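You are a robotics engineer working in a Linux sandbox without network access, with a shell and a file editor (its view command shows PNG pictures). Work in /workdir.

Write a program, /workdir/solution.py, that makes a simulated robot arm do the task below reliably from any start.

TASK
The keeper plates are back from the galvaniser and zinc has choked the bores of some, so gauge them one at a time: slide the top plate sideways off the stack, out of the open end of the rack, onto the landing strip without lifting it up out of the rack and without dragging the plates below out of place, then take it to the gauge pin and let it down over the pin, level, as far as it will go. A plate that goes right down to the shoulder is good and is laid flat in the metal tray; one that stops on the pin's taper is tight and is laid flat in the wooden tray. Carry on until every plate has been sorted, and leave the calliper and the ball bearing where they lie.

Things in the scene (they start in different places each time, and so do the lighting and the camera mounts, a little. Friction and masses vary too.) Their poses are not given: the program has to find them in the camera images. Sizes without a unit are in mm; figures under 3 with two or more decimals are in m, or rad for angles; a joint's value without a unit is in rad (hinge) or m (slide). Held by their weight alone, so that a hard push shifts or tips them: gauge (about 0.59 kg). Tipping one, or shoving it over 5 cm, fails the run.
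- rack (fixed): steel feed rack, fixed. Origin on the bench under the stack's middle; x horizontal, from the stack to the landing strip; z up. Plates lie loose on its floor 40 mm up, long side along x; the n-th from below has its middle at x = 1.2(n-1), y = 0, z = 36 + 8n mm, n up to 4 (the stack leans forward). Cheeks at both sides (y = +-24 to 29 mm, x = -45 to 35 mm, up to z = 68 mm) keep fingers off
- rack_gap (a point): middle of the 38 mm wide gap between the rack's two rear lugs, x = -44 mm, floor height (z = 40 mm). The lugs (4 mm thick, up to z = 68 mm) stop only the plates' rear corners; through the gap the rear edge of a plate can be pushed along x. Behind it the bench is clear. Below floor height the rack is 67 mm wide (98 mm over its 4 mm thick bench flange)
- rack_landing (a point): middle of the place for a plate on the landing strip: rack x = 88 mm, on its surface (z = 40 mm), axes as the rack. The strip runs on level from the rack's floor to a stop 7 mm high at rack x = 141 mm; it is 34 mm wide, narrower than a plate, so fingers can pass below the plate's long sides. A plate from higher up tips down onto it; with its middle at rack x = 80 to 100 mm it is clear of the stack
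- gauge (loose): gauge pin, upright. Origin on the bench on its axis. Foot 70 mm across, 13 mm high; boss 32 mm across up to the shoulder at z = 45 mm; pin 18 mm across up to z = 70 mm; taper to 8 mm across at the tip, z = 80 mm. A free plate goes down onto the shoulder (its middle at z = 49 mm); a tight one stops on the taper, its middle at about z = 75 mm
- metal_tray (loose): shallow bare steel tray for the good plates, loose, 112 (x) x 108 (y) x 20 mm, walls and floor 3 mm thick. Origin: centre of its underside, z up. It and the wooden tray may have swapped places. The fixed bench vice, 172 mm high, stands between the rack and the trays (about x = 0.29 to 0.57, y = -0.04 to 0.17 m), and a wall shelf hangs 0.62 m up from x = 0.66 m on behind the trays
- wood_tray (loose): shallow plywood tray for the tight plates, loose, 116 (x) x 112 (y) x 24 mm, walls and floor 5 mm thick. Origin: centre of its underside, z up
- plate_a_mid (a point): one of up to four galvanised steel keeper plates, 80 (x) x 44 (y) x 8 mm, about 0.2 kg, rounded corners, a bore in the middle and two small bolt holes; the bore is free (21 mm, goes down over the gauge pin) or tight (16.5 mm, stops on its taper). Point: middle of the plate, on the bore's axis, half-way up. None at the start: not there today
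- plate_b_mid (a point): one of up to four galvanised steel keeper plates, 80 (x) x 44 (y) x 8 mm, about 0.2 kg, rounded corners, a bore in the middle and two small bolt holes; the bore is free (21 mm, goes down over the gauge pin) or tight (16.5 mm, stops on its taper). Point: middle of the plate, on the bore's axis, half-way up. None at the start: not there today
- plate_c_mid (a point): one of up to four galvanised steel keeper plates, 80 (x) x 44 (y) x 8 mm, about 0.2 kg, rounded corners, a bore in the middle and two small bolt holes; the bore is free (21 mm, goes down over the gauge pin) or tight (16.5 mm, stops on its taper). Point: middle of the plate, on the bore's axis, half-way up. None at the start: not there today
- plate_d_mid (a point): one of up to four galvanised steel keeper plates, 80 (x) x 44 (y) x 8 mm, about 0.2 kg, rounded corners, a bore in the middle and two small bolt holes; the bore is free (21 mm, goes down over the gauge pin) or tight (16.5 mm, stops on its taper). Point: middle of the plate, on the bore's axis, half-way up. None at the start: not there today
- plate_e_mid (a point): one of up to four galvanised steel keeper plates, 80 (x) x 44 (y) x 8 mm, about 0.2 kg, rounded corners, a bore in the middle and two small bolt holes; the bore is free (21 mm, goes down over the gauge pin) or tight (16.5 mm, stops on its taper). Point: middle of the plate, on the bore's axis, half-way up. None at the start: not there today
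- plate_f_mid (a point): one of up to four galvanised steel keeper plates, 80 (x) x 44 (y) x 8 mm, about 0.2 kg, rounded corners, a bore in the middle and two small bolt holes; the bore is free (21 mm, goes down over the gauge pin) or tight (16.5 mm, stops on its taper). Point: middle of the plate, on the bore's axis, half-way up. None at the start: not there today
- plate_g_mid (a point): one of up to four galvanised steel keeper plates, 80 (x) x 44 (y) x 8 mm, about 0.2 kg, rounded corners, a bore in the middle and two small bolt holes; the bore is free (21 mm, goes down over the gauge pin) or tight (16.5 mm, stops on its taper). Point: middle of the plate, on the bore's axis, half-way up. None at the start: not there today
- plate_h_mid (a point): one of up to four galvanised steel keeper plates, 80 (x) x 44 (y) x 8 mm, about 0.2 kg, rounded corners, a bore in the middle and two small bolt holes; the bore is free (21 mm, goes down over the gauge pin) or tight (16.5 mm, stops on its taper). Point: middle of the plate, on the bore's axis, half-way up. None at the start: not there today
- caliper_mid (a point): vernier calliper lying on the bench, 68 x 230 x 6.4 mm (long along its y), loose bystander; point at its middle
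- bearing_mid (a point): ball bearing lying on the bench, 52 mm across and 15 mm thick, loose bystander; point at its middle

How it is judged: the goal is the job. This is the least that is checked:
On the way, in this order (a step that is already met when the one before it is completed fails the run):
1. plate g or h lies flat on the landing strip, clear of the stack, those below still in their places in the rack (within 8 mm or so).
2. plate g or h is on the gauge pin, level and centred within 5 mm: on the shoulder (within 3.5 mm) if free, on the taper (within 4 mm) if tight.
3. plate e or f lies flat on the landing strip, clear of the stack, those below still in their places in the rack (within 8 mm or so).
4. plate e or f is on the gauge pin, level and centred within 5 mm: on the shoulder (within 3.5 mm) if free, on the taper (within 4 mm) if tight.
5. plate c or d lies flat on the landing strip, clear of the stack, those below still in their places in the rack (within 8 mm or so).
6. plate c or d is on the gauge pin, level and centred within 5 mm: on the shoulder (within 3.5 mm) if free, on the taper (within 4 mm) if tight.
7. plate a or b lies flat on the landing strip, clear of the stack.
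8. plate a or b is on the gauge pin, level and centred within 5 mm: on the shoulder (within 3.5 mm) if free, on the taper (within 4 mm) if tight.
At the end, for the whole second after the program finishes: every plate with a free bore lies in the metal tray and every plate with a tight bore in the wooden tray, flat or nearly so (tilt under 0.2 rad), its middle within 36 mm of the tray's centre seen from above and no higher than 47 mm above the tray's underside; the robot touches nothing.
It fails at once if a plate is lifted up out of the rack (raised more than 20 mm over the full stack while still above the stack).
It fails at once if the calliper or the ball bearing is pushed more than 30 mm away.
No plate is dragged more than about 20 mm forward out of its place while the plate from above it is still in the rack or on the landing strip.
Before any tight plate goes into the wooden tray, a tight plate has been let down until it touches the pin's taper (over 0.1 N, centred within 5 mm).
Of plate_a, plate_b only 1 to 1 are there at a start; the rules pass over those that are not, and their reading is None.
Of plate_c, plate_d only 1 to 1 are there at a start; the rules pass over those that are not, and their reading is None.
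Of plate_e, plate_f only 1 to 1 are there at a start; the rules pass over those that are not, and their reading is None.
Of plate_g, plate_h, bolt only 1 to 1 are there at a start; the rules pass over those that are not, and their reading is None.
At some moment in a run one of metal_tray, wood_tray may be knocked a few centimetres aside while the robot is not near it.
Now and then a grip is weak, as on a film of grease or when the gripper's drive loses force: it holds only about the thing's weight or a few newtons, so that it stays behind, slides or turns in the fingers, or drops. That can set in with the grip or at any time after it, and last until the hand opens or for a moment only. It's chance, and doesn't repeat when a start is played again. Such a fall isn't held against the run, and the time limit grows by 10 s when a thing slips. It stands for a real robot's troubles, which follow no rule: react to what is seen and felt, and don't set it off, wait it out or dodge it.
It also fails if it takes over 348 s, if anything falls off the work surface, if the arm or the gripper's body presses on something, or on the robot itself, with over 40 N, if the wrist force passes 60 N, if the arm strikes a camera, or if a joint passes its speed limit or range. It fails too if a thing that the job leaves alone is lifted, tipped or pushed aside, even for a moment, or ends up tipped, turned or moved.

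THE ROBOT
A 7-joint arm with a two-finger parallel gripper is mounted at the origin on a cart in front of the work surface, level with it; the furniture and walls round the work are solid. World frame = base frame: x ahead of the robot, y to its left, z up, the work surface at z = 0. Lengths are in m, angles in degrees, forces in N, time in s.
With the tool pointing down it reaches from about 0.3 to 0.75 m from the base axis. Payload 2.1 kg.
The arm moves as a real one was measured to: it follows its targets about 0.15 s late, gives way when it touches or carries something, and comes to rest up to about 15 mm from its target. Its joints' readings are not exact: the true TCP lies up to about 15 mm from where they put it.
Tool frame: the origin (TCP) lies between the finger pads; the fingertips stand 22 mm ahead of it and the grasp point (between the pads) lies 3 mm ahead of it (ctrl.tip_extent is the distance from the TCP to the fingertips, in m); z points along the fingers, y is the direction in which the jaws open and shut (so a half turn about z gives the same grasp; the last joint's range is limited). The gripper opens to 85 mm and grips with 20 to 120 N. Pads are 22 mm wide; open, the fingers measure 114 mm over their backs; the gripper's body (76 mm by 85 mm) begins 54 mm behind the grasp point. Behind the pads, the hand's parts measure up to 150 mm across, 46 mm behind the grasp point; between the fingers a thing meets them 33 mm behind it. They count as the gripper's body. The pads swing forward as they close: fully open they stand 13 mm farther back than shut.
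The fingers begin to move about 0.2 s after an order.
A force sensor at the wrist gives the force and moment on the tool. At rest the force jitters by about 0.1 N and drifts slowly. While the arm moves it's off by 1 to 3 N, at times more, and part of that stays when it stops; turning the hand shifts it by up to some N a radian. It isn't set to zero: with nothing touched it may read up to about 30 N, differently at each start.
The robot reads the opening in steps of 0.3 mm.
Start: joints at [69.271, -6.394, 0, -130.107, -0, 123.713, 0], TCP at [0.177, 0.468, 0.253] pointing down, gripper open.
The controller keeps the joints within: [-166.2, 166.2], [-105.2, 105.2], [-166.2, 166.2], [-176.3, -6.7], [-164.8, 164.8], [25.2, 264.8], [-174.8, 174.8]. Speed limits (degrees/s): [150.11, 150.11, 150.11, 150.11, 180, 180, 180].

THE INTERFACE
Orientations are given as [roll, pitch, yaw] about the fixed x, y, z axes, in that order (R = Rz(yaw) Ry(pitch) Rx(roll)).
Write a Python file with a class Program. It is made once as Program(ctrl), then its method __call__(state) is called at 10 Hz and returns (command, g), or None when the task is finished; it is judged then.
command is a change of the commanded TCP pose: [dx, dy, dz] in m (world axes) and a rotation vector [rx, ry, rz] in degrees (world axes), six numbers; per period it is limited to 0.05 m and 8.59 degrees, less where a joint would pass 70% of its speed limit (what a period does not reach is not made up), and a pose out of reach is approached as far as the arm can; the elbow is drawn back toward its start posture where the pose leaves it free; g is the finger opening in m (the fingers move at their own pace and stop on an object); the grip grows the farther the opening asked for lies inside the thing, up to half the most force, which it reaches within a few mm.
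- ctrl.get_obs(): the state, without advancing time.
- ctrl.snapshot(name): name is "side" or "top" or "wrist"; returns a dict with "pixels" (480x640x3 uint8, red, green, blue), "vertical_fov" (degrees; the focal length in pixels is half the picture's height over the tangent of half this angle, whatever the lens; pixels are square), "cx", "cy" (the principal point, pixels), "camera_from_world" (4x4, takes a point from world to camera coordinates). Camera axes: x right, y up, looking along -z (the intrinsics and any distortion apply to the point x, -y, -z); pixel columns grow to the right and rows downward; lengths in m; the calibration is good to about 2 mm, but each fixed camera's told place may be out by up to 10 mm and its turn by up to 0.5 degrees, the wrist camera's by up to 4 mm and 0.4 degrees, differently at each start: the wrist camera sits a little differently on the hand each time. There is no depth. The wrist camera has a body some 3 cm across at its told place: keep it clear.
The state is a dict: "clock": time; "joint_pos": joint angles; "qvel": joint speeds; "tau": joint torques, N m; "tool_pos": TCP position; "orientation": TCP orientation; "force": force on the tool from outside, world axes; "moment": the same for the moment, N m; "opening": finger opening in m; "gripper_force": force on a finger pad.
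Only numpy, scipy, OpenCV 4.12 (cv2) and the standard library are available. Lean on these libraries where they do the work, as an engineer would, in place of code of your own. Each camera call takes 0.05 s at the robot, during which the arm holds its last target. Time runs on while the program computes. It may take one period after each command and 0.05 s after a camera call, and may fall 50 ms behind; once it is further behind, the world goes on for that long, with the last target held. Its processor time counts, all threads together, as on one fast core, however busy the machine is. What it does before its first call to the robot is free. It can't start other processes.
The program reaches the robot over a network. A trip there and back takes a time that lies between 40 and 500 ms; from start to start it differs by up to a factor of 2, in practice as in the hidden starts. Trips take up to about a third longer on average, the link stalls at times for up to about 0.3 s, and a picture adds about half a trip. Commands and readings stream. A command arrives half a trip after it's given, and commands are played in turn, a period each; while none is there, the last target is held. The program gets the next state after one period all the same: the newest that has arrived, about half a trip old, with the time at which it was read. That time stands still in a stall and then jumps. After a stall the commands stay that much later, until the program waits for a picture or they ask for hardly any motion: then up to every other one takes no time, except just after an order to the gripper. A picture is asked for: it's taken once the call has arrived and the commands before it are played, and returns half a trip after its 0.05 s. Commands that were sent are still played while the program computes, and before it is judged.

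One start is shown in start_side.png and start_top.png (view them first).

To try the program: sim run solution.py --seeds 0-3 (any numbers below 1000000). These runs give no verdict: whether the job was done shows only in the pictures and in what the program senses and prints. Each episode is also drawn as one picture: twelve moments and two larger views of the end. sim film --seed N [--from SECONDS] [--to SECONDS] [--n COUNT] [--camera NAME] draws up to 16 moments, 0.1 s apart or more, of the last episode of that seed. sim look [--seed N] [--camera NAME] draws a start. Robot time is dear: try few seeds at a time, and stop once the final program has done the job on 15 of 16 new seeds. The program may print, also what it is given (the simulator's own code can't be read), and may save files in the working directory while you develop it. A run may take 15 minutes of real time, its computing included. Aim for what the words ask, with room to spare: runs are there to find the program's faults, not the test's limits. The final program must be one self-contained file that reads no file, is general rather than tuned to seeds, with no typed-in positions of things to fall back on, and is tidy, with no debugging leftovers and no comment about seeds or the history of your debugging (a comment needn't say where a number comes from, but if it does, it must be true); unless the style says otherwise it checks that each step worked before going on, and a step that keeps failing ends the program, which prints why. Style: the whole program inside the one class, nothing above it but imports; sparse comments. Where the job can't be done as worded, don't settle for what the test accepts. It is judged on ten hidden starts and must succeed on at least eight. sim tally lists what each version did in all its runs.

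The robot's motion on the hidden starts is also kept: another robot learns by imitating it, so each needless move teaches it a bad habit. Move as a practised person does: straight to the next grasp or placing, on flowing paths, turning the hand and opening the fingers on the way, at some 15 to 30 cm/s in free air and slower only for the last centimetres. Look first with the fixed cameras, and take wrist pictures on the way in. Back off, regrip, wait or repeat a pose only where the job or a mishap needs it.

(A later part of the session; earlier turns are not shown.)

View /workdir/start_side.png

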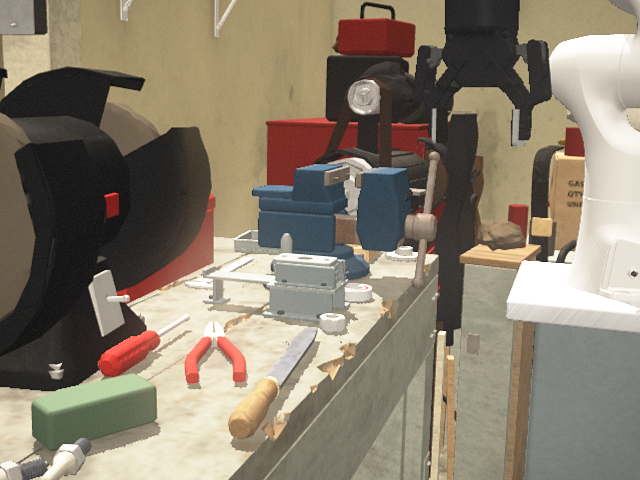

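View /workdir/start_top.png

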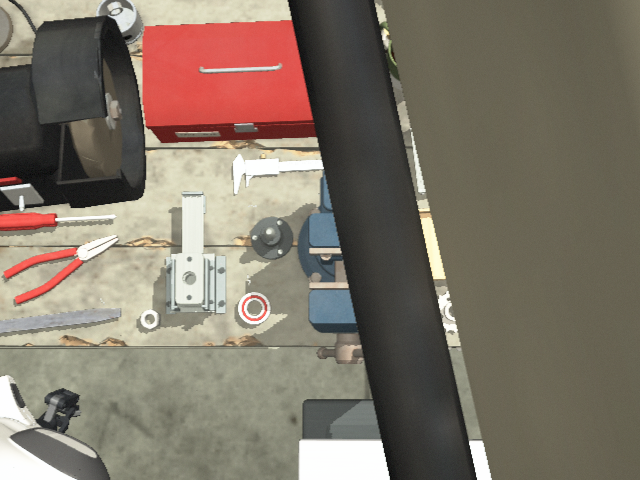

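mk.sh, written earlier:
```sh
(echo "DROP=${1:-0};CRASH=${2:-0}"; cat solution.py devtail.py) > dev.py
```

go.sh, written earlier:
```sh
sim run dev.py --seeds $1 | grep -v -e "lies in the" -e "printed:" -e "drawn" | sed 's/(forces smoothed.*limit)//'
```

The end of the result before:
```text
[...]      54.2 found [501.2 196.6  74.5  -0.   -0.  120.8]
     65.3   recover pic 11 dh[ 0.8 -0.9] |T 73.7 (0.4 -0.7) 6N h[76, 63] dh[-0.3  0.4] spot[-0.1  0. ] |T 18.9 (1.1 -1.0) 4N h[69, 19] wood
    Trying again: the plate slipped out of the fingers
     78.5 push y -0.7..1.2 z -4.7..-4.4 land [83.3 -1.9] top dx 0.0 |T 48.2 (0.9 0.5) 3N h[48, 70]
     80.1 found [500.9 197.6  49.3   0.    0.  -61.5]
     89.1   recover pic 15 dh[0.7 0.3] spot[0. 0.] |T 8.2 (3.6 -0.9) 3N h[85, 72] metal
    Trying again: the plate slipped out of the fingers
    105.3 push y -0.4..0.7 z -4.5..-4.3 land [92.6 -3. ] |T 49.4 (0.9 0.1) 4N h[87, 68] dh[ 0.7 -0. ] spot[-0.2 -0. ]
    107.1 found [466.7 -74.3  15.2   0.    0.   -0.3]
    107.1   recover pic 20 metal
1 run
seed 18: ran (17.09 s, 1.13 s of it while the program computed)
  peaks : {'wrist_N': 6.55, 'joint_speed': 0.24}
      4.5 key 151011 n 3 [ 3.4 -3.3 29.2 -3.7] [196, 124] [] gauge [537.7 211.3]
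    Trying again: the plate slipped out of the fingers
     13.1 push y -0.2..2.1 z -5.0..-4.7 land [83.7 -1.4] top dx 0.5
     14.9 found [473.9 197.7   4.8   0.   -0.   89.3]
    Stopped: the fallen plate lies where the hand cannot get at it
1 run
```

```bash
cd /workdir; mv log/r_* old/; sh mk.sh; sh go.sh 18-22 | cut -c1-215; cat > spd.py <<'E'
import pickle,sys,cv2,numpy as np
im=np.full((900,1800,3),255,'uint8')
for r,k in enumerate(sys.argv[1:]):
    L,P=pickle.load(open('log/r_%s.pkl'%k,'rb'));t=np.array([l[0]['clock'] for l in L]);p=np.array([l[2][:3] for l in L]);y0=280+300*r
    v=np.linalg.norm(np.diff(p,axis=0),axis=1)/np.maximum(np.diff(t),.02);c=np.array([np.linalg.norm(l[4][:3]) for l in L])*10
    for a,col in ((c[1:]*800,(200,200,200)),(v*800,(255,0,0)),(p[1:,2]*1000,(0,150,0)),(np.array([l[0]['opening'] for l in L[1:]])*1000,(0,0,255))): cv2.polylines(im,[np.c_[t[1:]*45,y0-a].astype(np.int32)],False,col,1)
    for q in P: cv2.line(im,(int(q['st']['clock']*45),y0),(int(q['st']['clock']*45),y0+15),(0,0,0),2)
    for h in (0,.1,.2,.3): cv2.line(im,(0,int(y0-h*800)),(1800,int(y0-h*800)),(230,230,230),1)
cv2.imwrite('m.png',im)
E
python3 spd.py $(ls log/r_* | head -3 | tr -dc '0-9\n')
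```

View /workdir/m.png

```text
seed 18: ran (64.53 s, 2.05 s of it while the program computed)
  peaks : {'wrist_N': 13.49, 'joint_speed': 0.45}
      4.6 key 151011 n 3 [ 3.3 -3.2 30.  -3.3] [201, 129] [] gauge [537.9 211.6]
     20.7 push y -0.2..2.0 z -5.1..-4.6 land [83.6 -1.4] top dx 0.5 |T 73.9 (-0.8 1.8) 6N h[41, 45] dh[0.9 1. ] spot[0. 0.] |T 11.3 (0.9 -0.4) 16N h[75, 68] wood
     38.7 push y -0.9..1.2 z -4.6..-4.4 land [83.3 -1.3] top dx 0.4 |T 48.5 (0.4 1.2) 5N h[51, 47] dh[1.1 0.8] spot[0. 0.] |T 8.2 (1.7 -1.3) 11N h[77, 65] metal
    Trying again: the plate slipped out of the fingers
     48.6 push y -0.5..0.5 z -4.6..-4.4 land [92.2 -1.7]
     50.3 found [474.8 318.5  44.5  -0.    0.  173. ]
     61.5   recover pic 10 dh[1.  0.4] |T 75.1 (-0.5 0.6) 5N h[77, 68] dh[ 0.1 -0.2] spot[0.3 0. ] |T 17.7 (0.9 -0.9) 4N h[68, 58] wood
seed 19: ran (72.89 s, 1.79 s of it while the program computed)
  peaks : {'wrist_N': 12.78, 'joint_speed': 0.47}
      3.3 key 142731 n 4 [ 4.4 -3.3 26.7  2.4] [129, 181] [] gauge [470.9 214.8]
     18.5 push y -0.3..1.2 z -5.1..-4.7 land [92.9 -1. ] top dx 0.5 |T 73.7 (-0.8 0.7) 7N h[91, 65] dh[0.6 0.3] spot[0. 0.] |T 10.0 (1.0 -0.7) 6N h[79, 71] wood
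     35.6 push y -0.5..0.7 z -4.6..-4.4 land [84.4 -1.9] top dx 0.3 |T 48.5 (0.6 -0.1) 6N h[74, 65] dh[0.9 0.1] spot[0. 0.] |T 6.7 (1.8 -1.1) 7N h[73, 72] metal
     52.6 push y -0.5..0.5 z -4.7..-4.5 land [82.9 -1.6] top dx -0.1 |T 48.4 (0.7 -0.0) 3N h[87, 65] dh[1.  0.3] spot[-0.4  0.1] |T 14.7 (2.6 -1.0) 5N h[73, 24] metal
     70.0 push y -0.4..0.5 z -4.6..-4.5 land [92.8 -2.4] |T 47.8 (0.7 -0.2) 3N h[89, 66] dh[0.9 0.6] spot[-0.4  0.1] |T 21.5 (3.2 -0.7) 6N h[71, 30] metal
seed 20: ran (68.43 s, 1.54 s of it while the program computed)
  peaks : {'wrist_N': 6.62, 'joint_speed': 0.48}
      3.1 key 112245 n 4 [ 4.9 -4.6 40.9 -2.2] [117, 169] ['metal', 'wood'] gauge [478.7 198.8]
     16.8 push y -0.2..1.3 z -4.9..-4.6 land [98.3 -0.1] top dx 1.3 |T 73.9 (0.1 0.7) 7N h[82, 71] dh[ 1.9 -1.4] spot[0. 0.] |T 7.4 (2.4 -0.8) 14N h[77, 73] wood
     33.3 push y 0.2..0.9 z -4.4..-4.2 land [85.3 -0.8] top dx 1.3 |T 73.6 (0.5 1.1) 7N h[69, 70] dh[ 2.2 -0.8] spot[0. 0.] |T 15.7 (2.7 -0.7) 3N h[71, 39] wood
     49.3 push y -0.0..0.8 z -4.4..-4.1 land [83.2 -1.3] top dx 1.2 |T 73.9 (0.7 1.0) 6N h[76, 70] dh[ 1.9 -1. ] spot[0. 0.] |T 23.8 (2.6 -0.8) 7N h[71, 33] wood
     65.5 push y -0.5..1.0 z -4.5..-4.2 land [88.2 -1.9] |T 73.9 (0.3 0.5) 7N h[91, 68] dh[ 1.9 -0.8] spot[0. 0.] |T 31.9 (2.5 -0.9) 7N h[71, 30] wood
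seed 21: ran (77.23 s, 2.38 s of it while the program computed)
  peaks : {'wrist_N': 13.17, 'joint_speed': 0.47}
      3.0 key 113454 n 4 [ 2.9 -2.9 32.6 -2.9] [122, 179] [] gauge [504.4 219.3]
     20.4 push y -0.1..1.3 z -5.1..-4.7 land [93.  -1.2] top dx 0.4 |F 67.1 (-0.6 1.1) -0N h[61, 67] dh[1.2 0.5] |T 49.0 (0.4 1.2) 4N h[70] dh[-0.2  0.1] spot[0. 0.] |T 8.3 (1.3 -0.8) 7N h[76, 73] metal
    Trying again: the plate may not lie as it should
     37.5 push y -0.8..0.9 z -4.7..-4.5 land [84.3 -2.4] top dx 0.7 |T 50.8 (1.1 0.1) 6N h[64, 67] dh[ 1.9 -4. ] spot[-0.6  0.1] |T 13.6 (1.9 -0.5) 4N h[71, 26]
     40.5 found [ 620.6  -88.3   12.9    8.6    3.5 -178. ]
     40.5   recover pic 9 metal
     57.6 push y -1.6..0.8 z -4.8..-4.5 land [83.  -1.9] top dx 0.6 |T 74.2 (-0.4 1.0) 6N h[58, 68] dh[0.7 0.6] spot[0. 0.] |T 10.6 (1.6 -1.0) 18N h[72, 71] wood
     74.4 push y -0.5..0.7 z -4.6..-4.5 land [92.9 -3.2] |T 48.3 (0.8 0.2) 4N h[82, 68] dh[1.2 0.9] spot[-7.8  4.8] |T 24.1 (1.4 -1.1) 11N h[68, 32] metal
seed 22: ran (71.92 s, 1.64 s of it while the program computed)
  peaks : {'wrist_N': 12.15, 'joint_speed': 0.47}
      2.8 key 124889 n 4 [ 4.1 -3.5 22.8  0.6] [148, 196] [] gauge [485.2 217.2]
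     18.9 push y -0.1..1.1 z -5.7..-4.6 land [83.9 -1.2] top dx 0.6 |T 48.3 (-0.3 0.3) 5N h[74, 73] dh[1.1 0.1] spot[0. 0.] |T 6.9 (1.8 -1.2) 6N h[76, 75] metal
     35.7 push y 0.3..1.0 z -4.4..-4.2 land [83.9 -1.6] top dx 0.3 |T 48.5 (-0.2 0.0) 10N h[82, 71] dh[1.2 0. ] spot[ 1.2 -1.6] |T 14.4 (2.4 -1.0) 13N h[75, 57] metal
     52.5 push y 0.3..1.0 z -4.5..-4.3 land [82.6 -2.7] top dx 0.6 |T 73.8 (-1.4 1.2) 7N h[64, 70] dh[0.9 0.4] spot[0. 0.] |T 9.5 (0.6 -0.9) 7N h[76, 67] wood
     69.1 push y -0.4..1.2 z -4.6..-4.5 land [92.1 -4.3] |T 73.8 (-1.6 1.2) 6N h[88, 70] dh[1.  0.6] spot[ 0.5 -1.9] |T 17.4 (0.9 -0.6) 7N h[65, 61] wood
5 run
```

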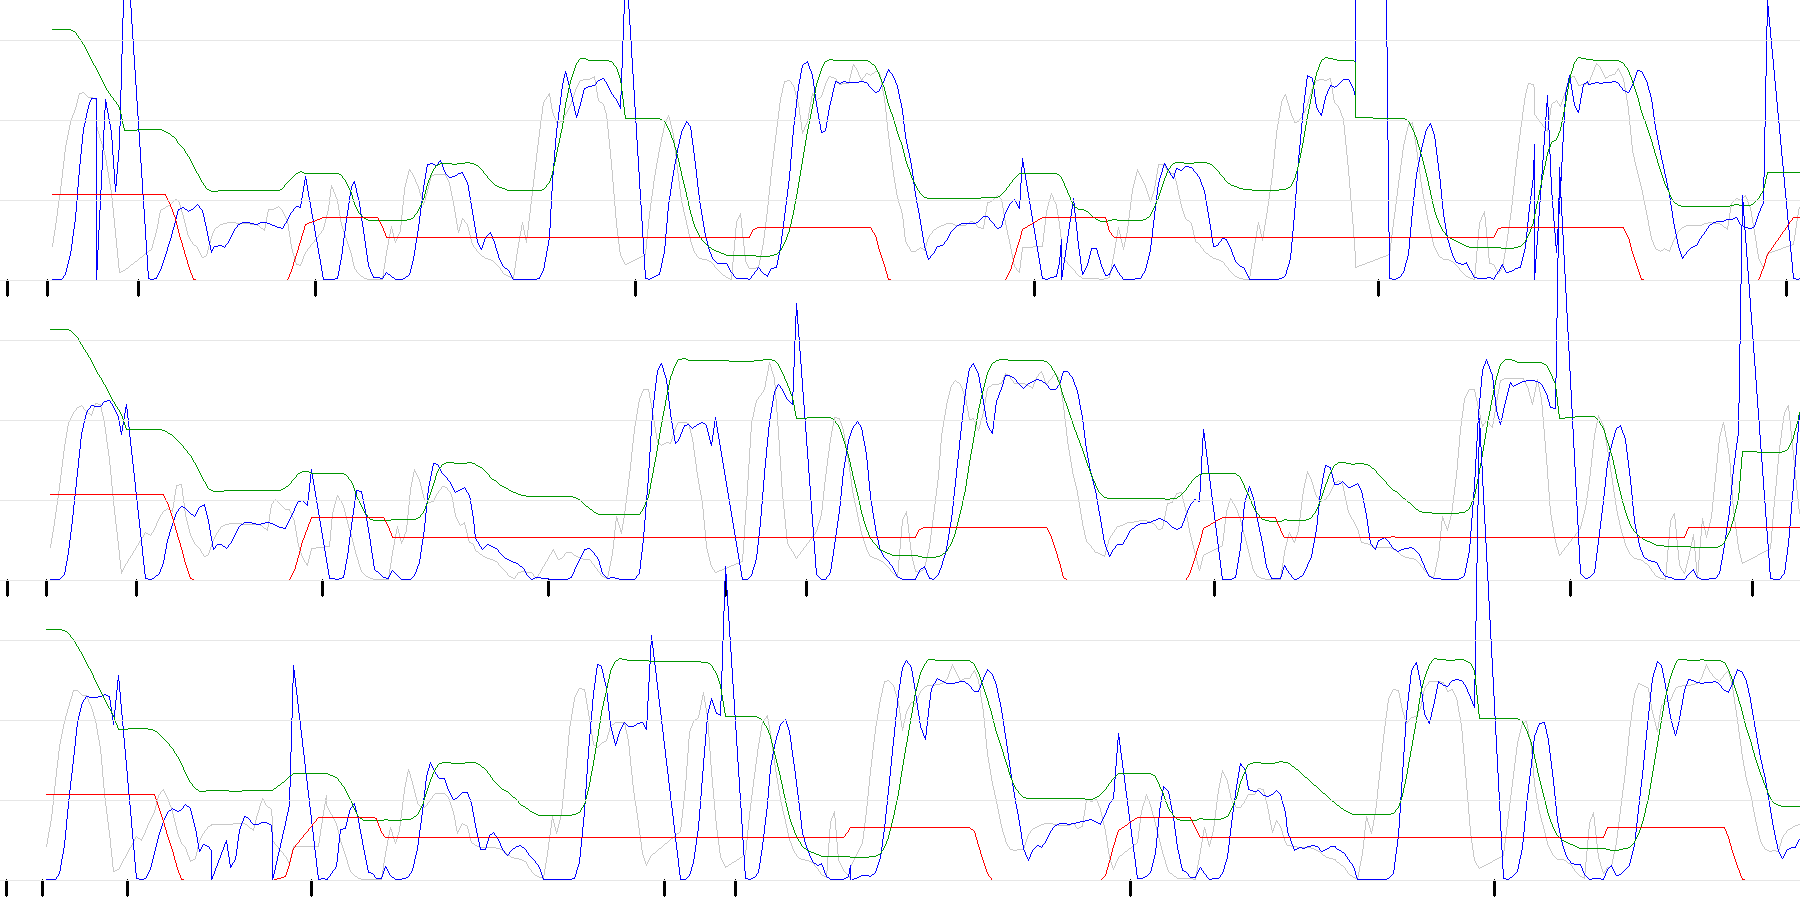

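```bash
cd /workdir; python3 show.py 113454 3 7 8 9 12 13; python3 trk.py 113454 27.6 30.4 4 2
```

View /workdir/m.png

```text
27.7 [482.2 315.6  94. ] [-0.6 -0.3 -0.2  0.   0.1 -0.2] [-3.3  2.4 -0.6] 62 62.0 0
27.9 [477.9 314.9  73.1] [-0.6  0.8 -0.7  0.1  0.1 -0.1] [-3.8  2.5 -0.3] 62 62.0 0
28.1 [477.5 314.8  62.9] [-0.5  0.4 -2.2  0.1  0.1 -0.1] [-3.7  2.3 -0.9] 32 62.0 0
28.2 [477.5 314.8  60. ] [-0.2  0.1 -1.   0.1  0.1 -0.2] [-2.8  2.3 -0.1] 32 62.0 0
28.5 [477.5 314.8  59.9] [-0.  -0.2 -1.   0.1  0.1 -0.2] [-2.9  2.3 -0.4] 32 50.2 0
28.7 [477.5 314.8  59.9] [ 0.8  0.1 -0.6  0.2  0.  -0.2] [-3.6  2.2  0. ] 32 42.0 65
28.9 [477.5 314.8  59.9] [ 1.   0.1 -0.4  0.2 -0.  -0.1] [-3.1  2.4 -1.8] 32 42.0 65
29.1 [478.  314.8  60.9] [ 2.6 -0.4 -0.2  0.2 -0.1 -0.2] [-3.3  2.4 -2.8] 32 42.0 65
29.3 [480.5 314.5  71.1] [ 3.4 -1.1 -1.6  0.1  0.  -0.3] [-3.2  2.2 -2.9] 32 42.0 65
29.5 [483.2 312.2  98.9] [ 2.6 -1.1 -4.1  0.1  0.2 -0.6] [-3.4  3.  -2.6] 32 42.0 65
29.6 [486.9 297.5 114.1] [ 0.7  0.3  0.9 -0.   0.1 -0.1] [-3.   2.  -1.9] 32 42.0 65
29.8 [491.6 274.8 115.7] [-1.5  1.2  1.4 -0.2  0.3  1.4] [-3.8  2.7 -1.8] 32 42.0 65
30.1 [496.3 251.7 116.7] [ 0.5 -0.9 -1.  -0.1  0.1 -0.1] [-4.3  1.8 -2.2] 32 42.0 65
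30.2 [500.9 229.5 117.2] [ 0.9 -0.5 -0.7 -0.1  0.1  0.6] [-3.5  1.7 -3.1] 32 42.0 65
```

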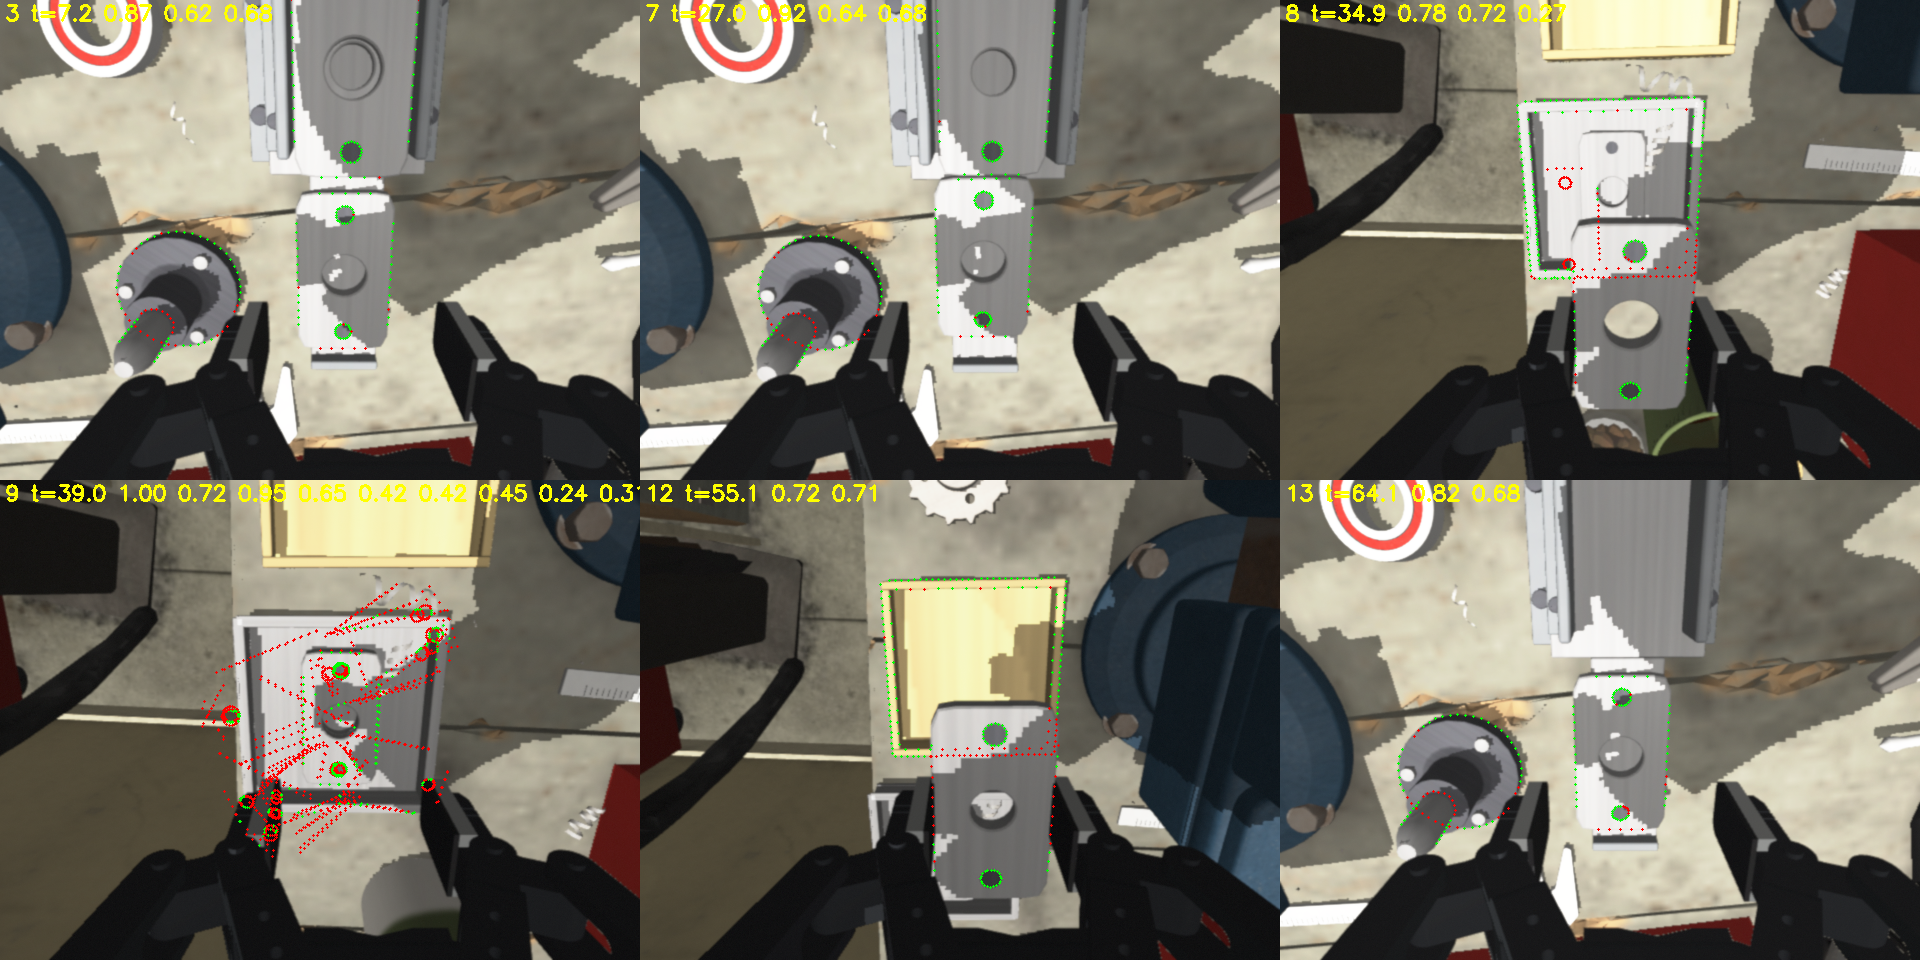

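```bash
cd /workdir; python3 - <<'E'
from ed import *
sub("    def find_plate(self","    @staticmethod\n    def dark_spots",'''    def find_plate(self, view, around, span, turns):
        outline = self.plate_outline()
        guess = self.search(view, outline, around, span, np.radians(turns), .001)
        return self.locate(view, outline, guess, (.01, .01, .002, .01, .01, .2))

''')
rep('''            fit = self.find_plate(view, known[top], .035, (0,), .02)
            if self.holes_seen(fit).max() > .6:''','''            holes = self.plate_outline()[:40]
            guess = self.search(view, holes, known[top], .035, [0], .001)
            fit = self.locate(view, holes, guess, (.01, .01, .001, 1e-4, 1e-4, .02), (3, 2))
            if self.holes_seen(fit).max() > .7:''')
rep("return tilted if tilted.hits.mean() > level.hits.mean() + .1 and np.hypot(*tilted.x[3:5]) > .12 else level",
    "leans = level.hits.mean() < min(.7, tilted.hits.mean() - .1) and np.hypot(*tilted.x[3:5]) > .12\n        return tilted if leans else level")
rep("free < 1.5 * tight + 10","free < tight + 8")
rep('''        self.strain = self.strain + 1 if feel and np.linalg.norm(self.state["force"] - self.idle_force) > 16 else 0
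        return "the hand ran into something" if self.strain > 1 else None
''','''        if not feel or np.linalg.norm(self.state["force"] - self.idle_force) < 16:
            self.strained.clear()
        else:
            self.strained.add(self.state["clock"])
        return "the hand ran into something" if len(self.strained) > 1 else None
''')
rep("        self.stacked = self.strain = 0\n","        self.stacked = 0\n        self.strained = set()\n")
rep('''        self.state = self.ctrl.get_obs()
''','''        self.state = self.ctrl.get_obs()
        self.idle_force = np.array(self.state["force"])
''')
rep('self.q, self.idle_force = np.radians(self.state["joint_pos"]), np.array(self.state["force"])','self.q = np.radians(self.state["joint_pos"])')
rep("self.wait(at_rest, 1.5)","self.wait(at_rest, 2.5)")
rep("self.wait(self.firm, 2)","self.wait(self.firm, 2.5)")
rep("self.opening - .003, 2)","self.opening - .003, 3)")
rep('''        legs = [(self.beside(here, .004, z=here[2] + .008), self.SLOW), (self.beside(here, .006, z=.114), .2)]
''','''        # Off the strip, away from the stack or the end stop, whichever is nearer.
        aside = np.clip(.09 - self.within(self.rack(), here[:3])[0], -.005, .005)
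        legs = [(self.beside(here, aside, z=here[2] + .008), self.SLOW), (self.beside(here, aside, z=.114), .2)]
''')
sub("    def side(self","    def find_trays","")
import ed
ed.s=ed.s.replace("self.side(True)","self.FAR_SIDE").replace("self.side(False)","self.NEAR_SIDE")
rep('''        beyond = fell[1] < np.mean(self.VICE_Y)
''','''        sides = sorted((self.NEAR_SIDE, self.FAR_SIDE), key=lambda side: self.apart(side, fell))
''')
rep('''self.beside(fell, .04, z=.23), self.beside(self.side(beyond), .05, z=.23),
                        self.beside(self.side(not beyond), .05, z=.23)):''','''self.beside(fell, .04, z=.23), *(self.beside(side, .05, z=.23) for side in sides)):''')
rep("    # Length and width over","    # Middles of the bench areas that are searched on either side of the vice.\n    NEAR_SIDE, FAR_SIDE = np.array([[.47, .31, 0, 0, 0, 0], [.52, -.1, 0, 0, 0, 0]])\n    # Length and width over")
save()
E
sed -n '1,235p' solution.py
```

```bash
cd /workdir; sed -n '/# ---- the job/,/# ---- mishaps/p' solution.py; wc -l solution.py; awk 'length>125{print FILENAME": "FNR": "length}' solution.py
```

```text
from itertools import combinations
from types import SimpleNamespace

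import cv2
import numpy as np
from scipy.optimize import brentq
from scipy.spatial.transform import Rotation


class Program:
    """Pushes the plates off the stack, gauges them on the pin and lays them in the trays.

    Poses are [x, y, z, roll, pitch, yaw] in m and rad; outlines are drawn in mm.
    """

    class Mishap(RuntimeError):
        """Something went wrong that another try may put right."""

    DT = 0.1
    LINKS = [(0, .333, 0), (0, 0, -90), (0, .316, 90), (.0825, 0, 90),
             (-.0825, .384, -90), (0, 0, 90), (.088, .2584, 90)]
    START = np.radians([69.271, -6.394, 0, -130.107, 0, 123.713, 0])
    DOWN = np.diag([1., -1, -1, 1])

    # How the arm follows its target: springs and dampers at joints and tool, dry friction, sag.
    JOINT_SPRING = np.array([110, 51.6, 85, 50.6, 36.1, 25.6, 13.1])
    JOINT_DAMPER = np.array([5.4, 8.6, 5.4, 6.7, 3.1, 1.8, 1.4])
    TOOL_SPRING = np.array([270, 272, 600, 1, 3.5, 9.8])
    TOOL_DAMPER = np.array([9, 13, 20, 1.2, 1.5, 1.2])
    FRICTION = np.array([.77, 1.14, .64, .89, .78, .88, .48])
    SAG = np.array([.07, 1.71, .02, -.65, -.12, .1, -.08])
    JOINT_INERTIA, TOOL_MASS, ELBOW_GAIN = .11, 3.4, .07

    FAST, BRISK, SLOW, GENTLE = .25, .14, .05, .025
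    OPEN, WIDE = .085, .062
    WIDTH, LENGTH, PLATE_WEIGHT = .044, .08, 2.2
    STRIP, TAPER, SHOULDER = .044, .0745, .049  # heights of a plate's middle
    PRESS = .007
    VICE_Y, OVER_VICE = (-.04, .17), .218
    # The fixed vice's jaws, anvil and foot as keep-out boxes: low corner, high corner, height.
    VICE = [((.33, .017), (.497, .137), .172), ((.497, .035), (.572, .115), .14), ((.405, -.008), (.535, .154), .035)]
    # Middles of the bench areas that are searched on either side of the vice.
    NEAR_SIDE, FAR_SIDE = np.array([[.47, .31, 0, 0, 0, 0], [.52, -.1, 0, 0, 0, 0]])
    # Length and width over the rim, height, floor thickness, yellower (1) or greyer (-1) than the bench.
    TRAYS = {"metal": (119, 115, 20, 3, -1), "wood": (116, 112, 24, 5, 1)}
    BRIGHTNESS, YELLOWNESS = 0, 1

    def __init__(self, ctrl):
        self.ctrl = ctrl
        self.state = self.q = self.mount = self.idle_force = None
        self.opening, self.span = self.OPEN, self.WIDTH
        self.target = self.kinematics(self.START)[0]
        self.slide, self.last_dq, self.elbow = np.zeros(7), np.zeros(7), 0.0
        # Estimated from the wrist pictures: joint offsets (7), camera mount (6), rack x, y, yaw.
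        self.calib = np.zeros(16)
        self.calib_info = self.information([.008, .006, .008, .006, .025, .008, .008]
                                           + [.0025] * 3 + [.003] * 3 + [.05, .05, .2])
        self.gauge = self.held = self.verdict = self.last_seen = None
        self.trays = {}
        self.stacked = 0
        self.strained = set()
        self.laid = {kind: [] for kind in self.TRAYS}
        self.job = self.run()

    def __call__(self, state):
        self.state = state
        try:
            return next(self.job, None)
        except RuntimeError as why:
            print("Stopped:", why)
            return None

    # ---- geometry

    @staticmethod
    def matrix(pose):
        T = np.eye(4)
        T[:3, :3] = Rotation.from_euler("xyz", pose[3:6]).as_matrix()
        T[:3, 3] = pose[:3]
        return T

    @staticmethod
    def pose(T):
        return np.r_[T[:3, 3], Rotation.from_matrix(T[:3, :3]).as_euler("xyz")]

    @staticmethod
    def twist(to, start):
        return np.r_[to[:3, 3] - start[:3, 3], Rotation.from_matrix(to[:3, :3] @ start[:3, :3].T).as_rotvec()]

    @staticmethod
    def apart(a, b):
        return np.linalg.norm((a - b)[:2])

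    @staticmethod
    def information(sigmas):
        return np.diag(np.asarray(sigmas, float) ** -2)

    @staticmethod
    def beside(pose, x=0.0, y=0.0, z=0.0, turn=0.0):
        """The level pose at height z that lies x, y from the given one along its own axes."""
        c, s = np.cos(pose[5]), np.sin(pose[5])
        return np.array([pose[0] + c * x - s * y, pose[1] + s * x + c * y, z, 0, 0, pose[5] + turn])

    @staticmethod
    def tip(opening):
        """How far the fingertips stand ahead of the TCP; the pads swing on a 57.5 mm link."""
        return np.sqrt(.0575 ** 2 - (opening / 2 - .0057) ** 2) - .0352

    def within(self, frame, points):
        return (points - frame[:3]) @ self.matrix(frame)[:3, :3]

    def kinematics(self, q):
        T, frames = np.eye(4), []
        for (a, d, twist), c, s in zip(self.LINKS, np.cos(q), np.sin(q)):
            ca, sa = (1, 0) if twist == 0 else (0, np.sign(twist))
            T = T @ [[c, -s, 0, a], [s * ca, c * ca, -sa, -d * sa], [s * sa, c * sa, ca, d * ca], [0, 0, 0, 1]]
            frames.append(T[:3, 2:])
        axes, origins = np.transpose(frames, (2, 0, 1))
        return T, np.vstack([np.cross(axes, T[:3, 3] - origins).T, axes.T])

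    def hand(self, q):
        """True pose of the hand at the given joint readings; zero angles point it down."""
        return self.pose(self.kinematics(q + self.calib[:7])[0] @ self.DOWN)

    def planned(self):
        return self.hand(self.q)

    def measured(self):
        return self.hand(np.radians(self.state["joint_pos"]))

    def rack(self, calib=None):
        x, y, yaw = (self.calib if calib is None else calib)[13:]
        return np.array([x, y, 0, 0, 0, yaw])

    # ---- motion

    def step(self, goal):
        """One command: the goal plus the lead that overcomes friction, damping and sag."""
        T, J = self.kinematics(self.q + self.calib[:7])
        motion = np.linalg.pinv(J) @ self.twist(self.matrix(goal) @ self.DOWN, T)
        swivel = np.linalg.svd(J)[2][-1]
        swivel *= np.sign(swivel[2])
        give = np.linalg.inv(np.diag(self.JOINT_SPRING) + J.T * self.TOOL_SPRING @ J)
        damper = (np.diag(self.JOINT_DAMPER) + J.T * self.TOOL_DAMPER @ J) / self.DT
        inertia = (self.JOINT_INERTIA * np.eye(7) + self.TOOL_MASS * J[:3].T @ J[:3]) / self.DT ** 2
        load = J[2] * self.PLATE_WEIGHT * (self.held is not None)

        def follow(amount):
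            dq = motion + amount * swivel
            pace = (dq + self.last_dq) / 2
            slide = np.clip(self.slide + np.clip(pace / 4e-4, -1.2, 1.2), -1, 1)
            torque = self.FRICTION * slide + damper @ pace + inertia @ (dq - self.last_dq) + load
            return dq, slide, give @ (torque - self.SAG)

        self.elbow -= self.ELBOW_GAIN * swivel[2] * (self.q[2] + swivel[2] * self.elbow)
        amount = brentq(lambda a: swivel @ follow(a)[2] + a - self.elbow, -1, 1, xtol=1e-6)
        self.last_dq, self.slide, lead = follow(amount)
        command = self.twist(self.kinematics(self.q + lead)[0], self.target)
        self.elbow -= amount
        self.q = self.q + self.last_dq
        command *= min(1, .045 / (np.linalg.norm(command[:3]) + 1e-9), .14 / (np.linalg.norm(command[3:]) + 1e-9))
        self.target[:3, 3] += command[:3]
        self.target[:3, :3] = Rotation.from_rotvec(command[3:]).as_matrix() @ self.target[:3, :3]
        return np.r_[command[:3], np.degrees(command[3:])], self.opening

    def move(self, *legs, blend=.5, until=None):
        """Flow through legs of (pose, speed[, opening from there on]), braking early if until() or on a mishap."""
        poses, times, orders = [self.planned()], [0.0], []
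        for goal, speed, *opening in legs:
            change = goal - poses[-1]
            orders += [(times[-1] + blend / 2, g) for g in opening]
            times.append(times[-1] + max(np.linalg.norm(change[:3]) / speed, np.linalg.norm(change[3:]) / 1.1, 1e-3))
            poses.append(goal)
        delays, weights = np.linspace(0, blend, 21), np.hanning(23)[1:-1] / np.hanning(23).sum()
        t, end, trouble = 0.0, times[-1], None
        while t < end + blend - .3 * self.DT:
            trouble = trouble or self.trouble(t > 1)
            if trouble or until and until():
                end = min(end, t)
            t += self.DT
            while orders and orders[0][0] <= min(t, end + blend / 2):
                self.opening = orders.pop(0)[1]
            moments = np.minimum(t - delays, end)
            yield self.step(np.array([weights @ np.interp(moments, times, p) for p in np.transpose(poses)]))
        if trouble:
            raise self.Mishap(trouble)

    def trouble(self, feel):
        if self.held is not None:
            if not self.holding():
                self.held = None
                return "the plate slipped out of the fingers"
            self.last_seen = self.measured()
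        if not feel or np.linalg.norm(self.state["force"] - self.idle_force) < 16:
            self.strained.clear()
        else:
            self.strained.add(self.state["clock"])
        return "the hand ran into something" if len(self.strained) > 1 else None

    def route(self, goal):
        """Legs to a pose in free air: straight up from where the hand is, and over the vice if it is in the way."""
        here, (low, high) = self.planned(), self.VICE_Y
        crossing = min(here[1], goal[1]) < high and max(here[1], goal[1]) > low
        rise = self.OVER_VICE if crossing else min(goal[2], .112)
        legs = [(np.r_[here[:2], z, here[3:]], speed)
                for z, speed in ((min(here[2] + .025, rise), .1), (rise, self.FAST)) if z > here[2] + .005]
        for part in sorted((np.array([low, high + .03]) - here[1]) / (goal[1] - here[1] + 1e-9)):
            if crossing and .15 < part < 1:
                legs.append((self.beside(here + part * (goal - here), z=self.OVER_VICE), self.FAST))
        return legs + [(goal, self.FAST)]

    def wait(self, done, limit):
        goal = self.planned()
        for _ in range(round(limit / self.DT)):
            if done():
                return True
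            yield self.step(goal)
        return done()

    def let_down(self, *legs):
        """Follow legs that end a little below where the plate should come to rest; True if it is stopped."""
        track = []

        def feel():
            track.append((self.state["clock"], self.measured()[2], self.state["force"][2]))
            times, heights, forces = np.transpose(track)
            aloft = forces[heights > heights.max() - .004][-4:]
            earlier = heights[times < times[-1] - .15]
            return SimpleNamespace(support=forces[-2:].min() - np.median(aloft), lag=heights[-1] - self.planned()[2],
                                   still=len(earlier) > 0 and earlier[-1] - heights[-1] < .0006)

        def at_rest():
            now = feel()
            return now.still and (now.support > 2.5 or now.lag < .002)
```

```text
    # ---- the job

    def run(self):
        self.q = np.radians(self.state["joint_pos"])
        yield from self.survey()
        while self.stacked:
            plate, view = yield from self.slide_off()
            yield from self.sort(plate, view)
            print(f"Plate {self.stacked + 1} lies in the {self.verdict} tray")
        yield from self.move(*self.route(self.beside(self.planned(), z=.12)))

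    def find_trays(self, view, needed):
        return {kind: self.find_tray(view, kind, self.FAR_SIDE, (.16, .07), needed) for kind in self.TRAYS}

    def survey(self):
        """Find things from above, then measure the rack and count the plates from close by."""
        view, outline = self.look("top"), self.stack_outline(4)
        rack = self.search(view, outline, self.NEAR_SIDE, .15, np.radians(np.arange(-28, 29, 4)), .0015)
        rack = self.search(view, outline, rack, .01, np.radians([-2, 0, 2]), .0015)
        self.gauge, self.trays = self.find_gauge(view, self.NEAR_SIDE, .15), self.find_trays(view, .5)
        if self.gauge is None:
            raise RuntimeError("the gauge is not seen from above")
        self.calibrate_mount(self.look("wrist"))

        for ahead in (-.02, .01, .04):
            yield from self.move((self.beside(rack, ahead, z=.155), self.FAST), blend=.6)
            view = self.look("wrist")
            self.calib[13:] = self.search(view, outline, rack, .03, np.radians([-3, 0, 3]), .001)[[0, 1, 5]]
            fits = {count: self.fit_rack(view, self.stack_outline(count), (8, 5, 3, 2)) for count in (3, 4)}
            self.stacked = max(fits, key=lambda count: fits[count].hits.sum())
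            fit = fits[self.stacked]
            if fit.hits.mean() > .5 and self.holes_seen(fit).min() > .45:
                break
        else:
            raise RuntimeError("the rack is not seen in the wrist picture")
        self.calib, self.calib_info = fit.x, fit.info
        for thing in (self.gauge, *self.trays.values()):
            if thing is not None:
                thing[:2] += self.rack()[:2] - rack[:2]

    def slide_off(self):
        """Push the top plate from behind with the shut fingers; returns its pose on the strip and the picture."""
        rack = self.rack()
        height = self.STRIP + .008 * (self.stacked - 1) - .0012 + self.tip(0)
        # The picture afterwards is to show the gauge too.
        ahead = np.clip(self.within(rack, self.gauge[:3])[0] - .03, .084, .115)
        for _ in range(3):
            *legs, (behind, speed) = self.route(self.beside(rack, -.061, z=.125))
            try:
                yield from self.move(*legs, (behind, speed if len(legs) > 2 else .09, 0.0),
                                     (self.beside(rack, -.061, z=height + .014), self.BRISK),
                                     (self.beside(rack, -.061, z=height), self.SLOW),
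                                     (self.beside(rack, -.044, z=height), .04),
                                     (self.beside(rack, .041, z=height), .07),
                                     (self.beside(rack, .046, z=height + .016), .1),
                                     (self.beside(rack, ahead, z=.108), .11, self.WIDE))
            except self.Mishap as why:
                print(f"Pushing again: {why}")
                yield from self.move((self.beside(self.measured(), -.01, z=.125), .1))
                continue
            view = self.look("wrist")
            landed = self.find_plate(view, self.beside(rack, .088, z=self.STRIP), (.025, .015), range(-12, 13, 4))
            if self.holes_seen(landed).min() > .45 and abs(landed.x[2] - self.STRIP) < .004:
                self.stacked -= 1
                self.check_stack(view)
                return self.beside(landed.x, z=self.STRIP), view
            print("Pushing again: no plate lies flat on the landing strip")
        raise RuntimeError("the top plate does not come off the stack")

    def check_stack(self, view):
        if self.stacked:
            place = self.beside(self.rack(), .0012 * (self.stacked - 1), z=self.STRIP + .008 * (self.stacked - 1))
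            top = self.find_plate(view, place, (.016, .004), (0,))
            if self.holes_seen(top)[1] > .7 and abs(top.x[2] - place[2]) < .003 and self.apart(top.x, place) > .012:
                raise RuntimeError("the plate below was dragged out of its place")

    def sort(self, plate, view):
        self.verdict, self.last_seen = None, plate
        tight, gauge = self.bore_looks_tight(view, plate), self.find_gauge(view, self.gauge, .025)
        for attempt in range(7):
            try:
                if attempt:
                    plate, gauge = (yield from self.recover()), None
                    if self.lies_in_its_tray(plate):
                        break
                    yield from self.pick_again(plate)
                else:
                    yield from self.pick(plate, 0, self.WIDTH, self.BRISK)
                if self.verdict is None:
                    yield from self.gauge_plate(gauge, tight)
                plate = yield from self.lay()
                break
            except self.Mishap as why:
                print(f"Trying again: {why}")
        else:
            raise RuntimeError("the same plate keeps going wrong")
        self.laid[self.verdict] = [p for p in self.laid[self.verdict] if self.apart(p, plate) > .022] + [plate]

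    def carrying(self, plate, z):
        """Hand pose that holds the plate level at the given place and height."""
        held = np.r_[self.held[:3], 0, np.clip(self.held[4], -.4, .4), self.held[5]]
        return self.pose(self.matrix(self.beside(plate, z=z)) @ np.linalg.inv(self.matrix(held)))

    def held_plate(self):
        return self.pose(self.matrix(self.measured()) @ self.matrix(self.held))

    def grasp(self, plate, along, span):
        """Hand pose for a grip across the plate's y axis, with the fingertips flush with its underside."""
        underside = plate[2] - .004 - along * np.sin(plate[4]) - span / 2 * abs(np.sin(plate[3]))
        return self.beside(plate, along, z=max(underside, .0005) + self.tip(span))

    def pick(self, plate, along, span, speed):
        grasp, self.last_seen, self.span = self.grasp(plate, along, span), plate, span
        legs = [(self.beside(grasp, z=grasp[2] + .015), speed)]
        if span == self.LENGTH:
            # The open fingers barely clear the ends: take out the arm's remaining error first.
            yield from self.move(legs.pop())
            yield from self.wait(lambda: False, .8)
            grasp[:2] += (self.planned() - self.measured())[:2]
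        yield from self.move(*legs, (grasp, min(speed, self.SLOW)), blend=.4)
        self.opening = span - .012
        if not (yield from self.wait(self.firm, 2.5)):
            raise self.Mishap("the fingers have no firm hold of the plate")
        self.held = np.r_[self.within(self.measured(), plate[:3]) * [1, 0, 1], 0, plate[4], 0]

    def gauge_plate(self, gauge, tight):
        """Let the plate down over the pin; where it stops decides its tray."""
        here = self.planned()
        # Off the strip, away from the stack or the end stop, whichever is nearer.
        aside = np.clip(.09 - self.within(self.rack(), here[:3])[0], -.005, .005)
        legs = [(self.beside(here, aside, z=here[2] + .008), self.SLOW), (self.beside(here, aside, z=.114), .2)]
        if gauge is None:
            yield from self.move(*self.route(self.beside(self.beside(self.gauge, turn=-.4), 0, .055, .12)))
            view, legs = self.look("wrist"), []
            if not self.check_hold(view):
                raise self.Mishap("the plate has shifted in the fingers")
            gauge = self.find_gauge(view, self.gauge, .04)
            if gauge is None:
                raise self.Mishap("the gauge is not seen")
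        self.gauge = gauge

        # Turned this far, the hand's wide knuckles stay clear of the vice.
        place = self.beside(gauge, turn=-1.05)
        legs += [(self.carrying(place, .102), .2), (self.carrying(place, .086), self.SLOW)]
        for level in (self.TAPER, self.SHOULDER) if tight else (self.SHOULDER,):
            stopped = yield from self.let_down(*legs, (self.carrying(place, level + .006), .04),
                                               (self.carrying(place, level - self.PRESS), self.GENTLE))
            legs, kept = [], True
            if not stopped or abs(self.held_plate()[2] - level) > .003:
                kept = self.check_hold(self.look("wrist"))
            height = self.held_plate()[2]
            for kind, stop in (("wood", self.TAPER), ("metal", self.SHOULDER)):
                if abs(height - stop) < .0035:
                    self.verdict = kind
                    if not (kept and self.firm()):
                        raise self.Mishap("the plate has shifted in the fingers")
                    return
        raise self.Mishap("the plate sits neither on the taper nor on the shoulder")

    def spot_in_tray(self, view, kind):
        """The tray's middle or, as nearly as the fingers fit in, the top of the plates that lie there."""
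        tray, known = self.trays[kind], self.laid[kind]
        if not known:
            spot = np.r_[tray[0], min(tray[1], self.VICE_Y[0] - .032), self.TRAYS[kind][3] / 1e3 - .004]
        else:
            top = max(range(len(known)), key=lambda i: known[i][2])
            holes = self.plate_outline()[:40]
            guess = self.search(view, holes, known[top], .035, [0], .001)
            fit = self.locate(view, holes, guess, (.01, .01, .001, 1e-4, 1e-4, .02), (3, 2))
            if self.holes_seen(fit).max() > .7:
                known[top] = self.beside(fit.x, z=known[top][2])
            spot = known[top][:3]
        return self.beside(tray, *np.clip(self.within(tray, spot)[:2], -.01, .01), spot[2] + .008)

    def lay(self):
        """Lay the plate in its tray; returns its pose."""
        kind = self.verdict
        for _ in range(3):
            if self.trays[kind] is None:
                yield from self.move(*self.route(self.beside(self.FAR_SIDE, 0, .13, self.OVER_VICE)))
                self.trays = self.find_trays(self.look("wrist"), .43)
            if self.trays[kind] is None:
                continue
            yield from self.move(*self.route(self.beside(self.trays[kind], .02, z=.165)))
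            view = self.look("wrist")
            kept = self.check_hold(view)
            self.trays[kind] = self.find_tray(view, kind, self.trays[kind], .07)
            if self.trays[kind] is None:
                continue
            spot = self.spot_in_tray(view, kind)
            # With a plate that has slid up the pads, the fingertips touch down first.
            recess = max(0, self.held[2] + self.tip(self.WIDTH) - .004)
            rest = spot[2] + recess
            stopped = yield from self.let_down((self.carrying(spot, .11), .2), (self.carrying(spot, rest + .032), .2),
                                               (self.carrying(spot, rest + .009), .08),
                                               (self.carrying(spot, rest - self.PRESS), self.GENTLE))
            self.last_seen = self.held_plate()
            if self.last_seen[2] < rest + .01:
                sure = kept and stopped and self.holding() and abs(self.last_seen[2] - spot[2]) < .004
                yield from self.release()
                if not sure:
                    raise self.Mishap("the plate may not lie as it should")
                return spot
        raise RuntimeError(f"the plate cannot be laid in the {kind} tray")

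    def lies_in_its_tray(self, plate):
        tray = self.trays.get(self.verdict)
        if tray is None:
            return False
        heap = max([p[2] for p in self.laid[self.verdict]], default=self.TRAYS[self.verdict][3] / 1e3 - .004)
        return self.apart(plate, tray) < .034 and np.hypot(*plate[3:5]) < .19 and plate[2] < heap + .012

    # ---- mishaps
850 solution.py
solution.py: 498: 131
solution.py: 546: 128
```

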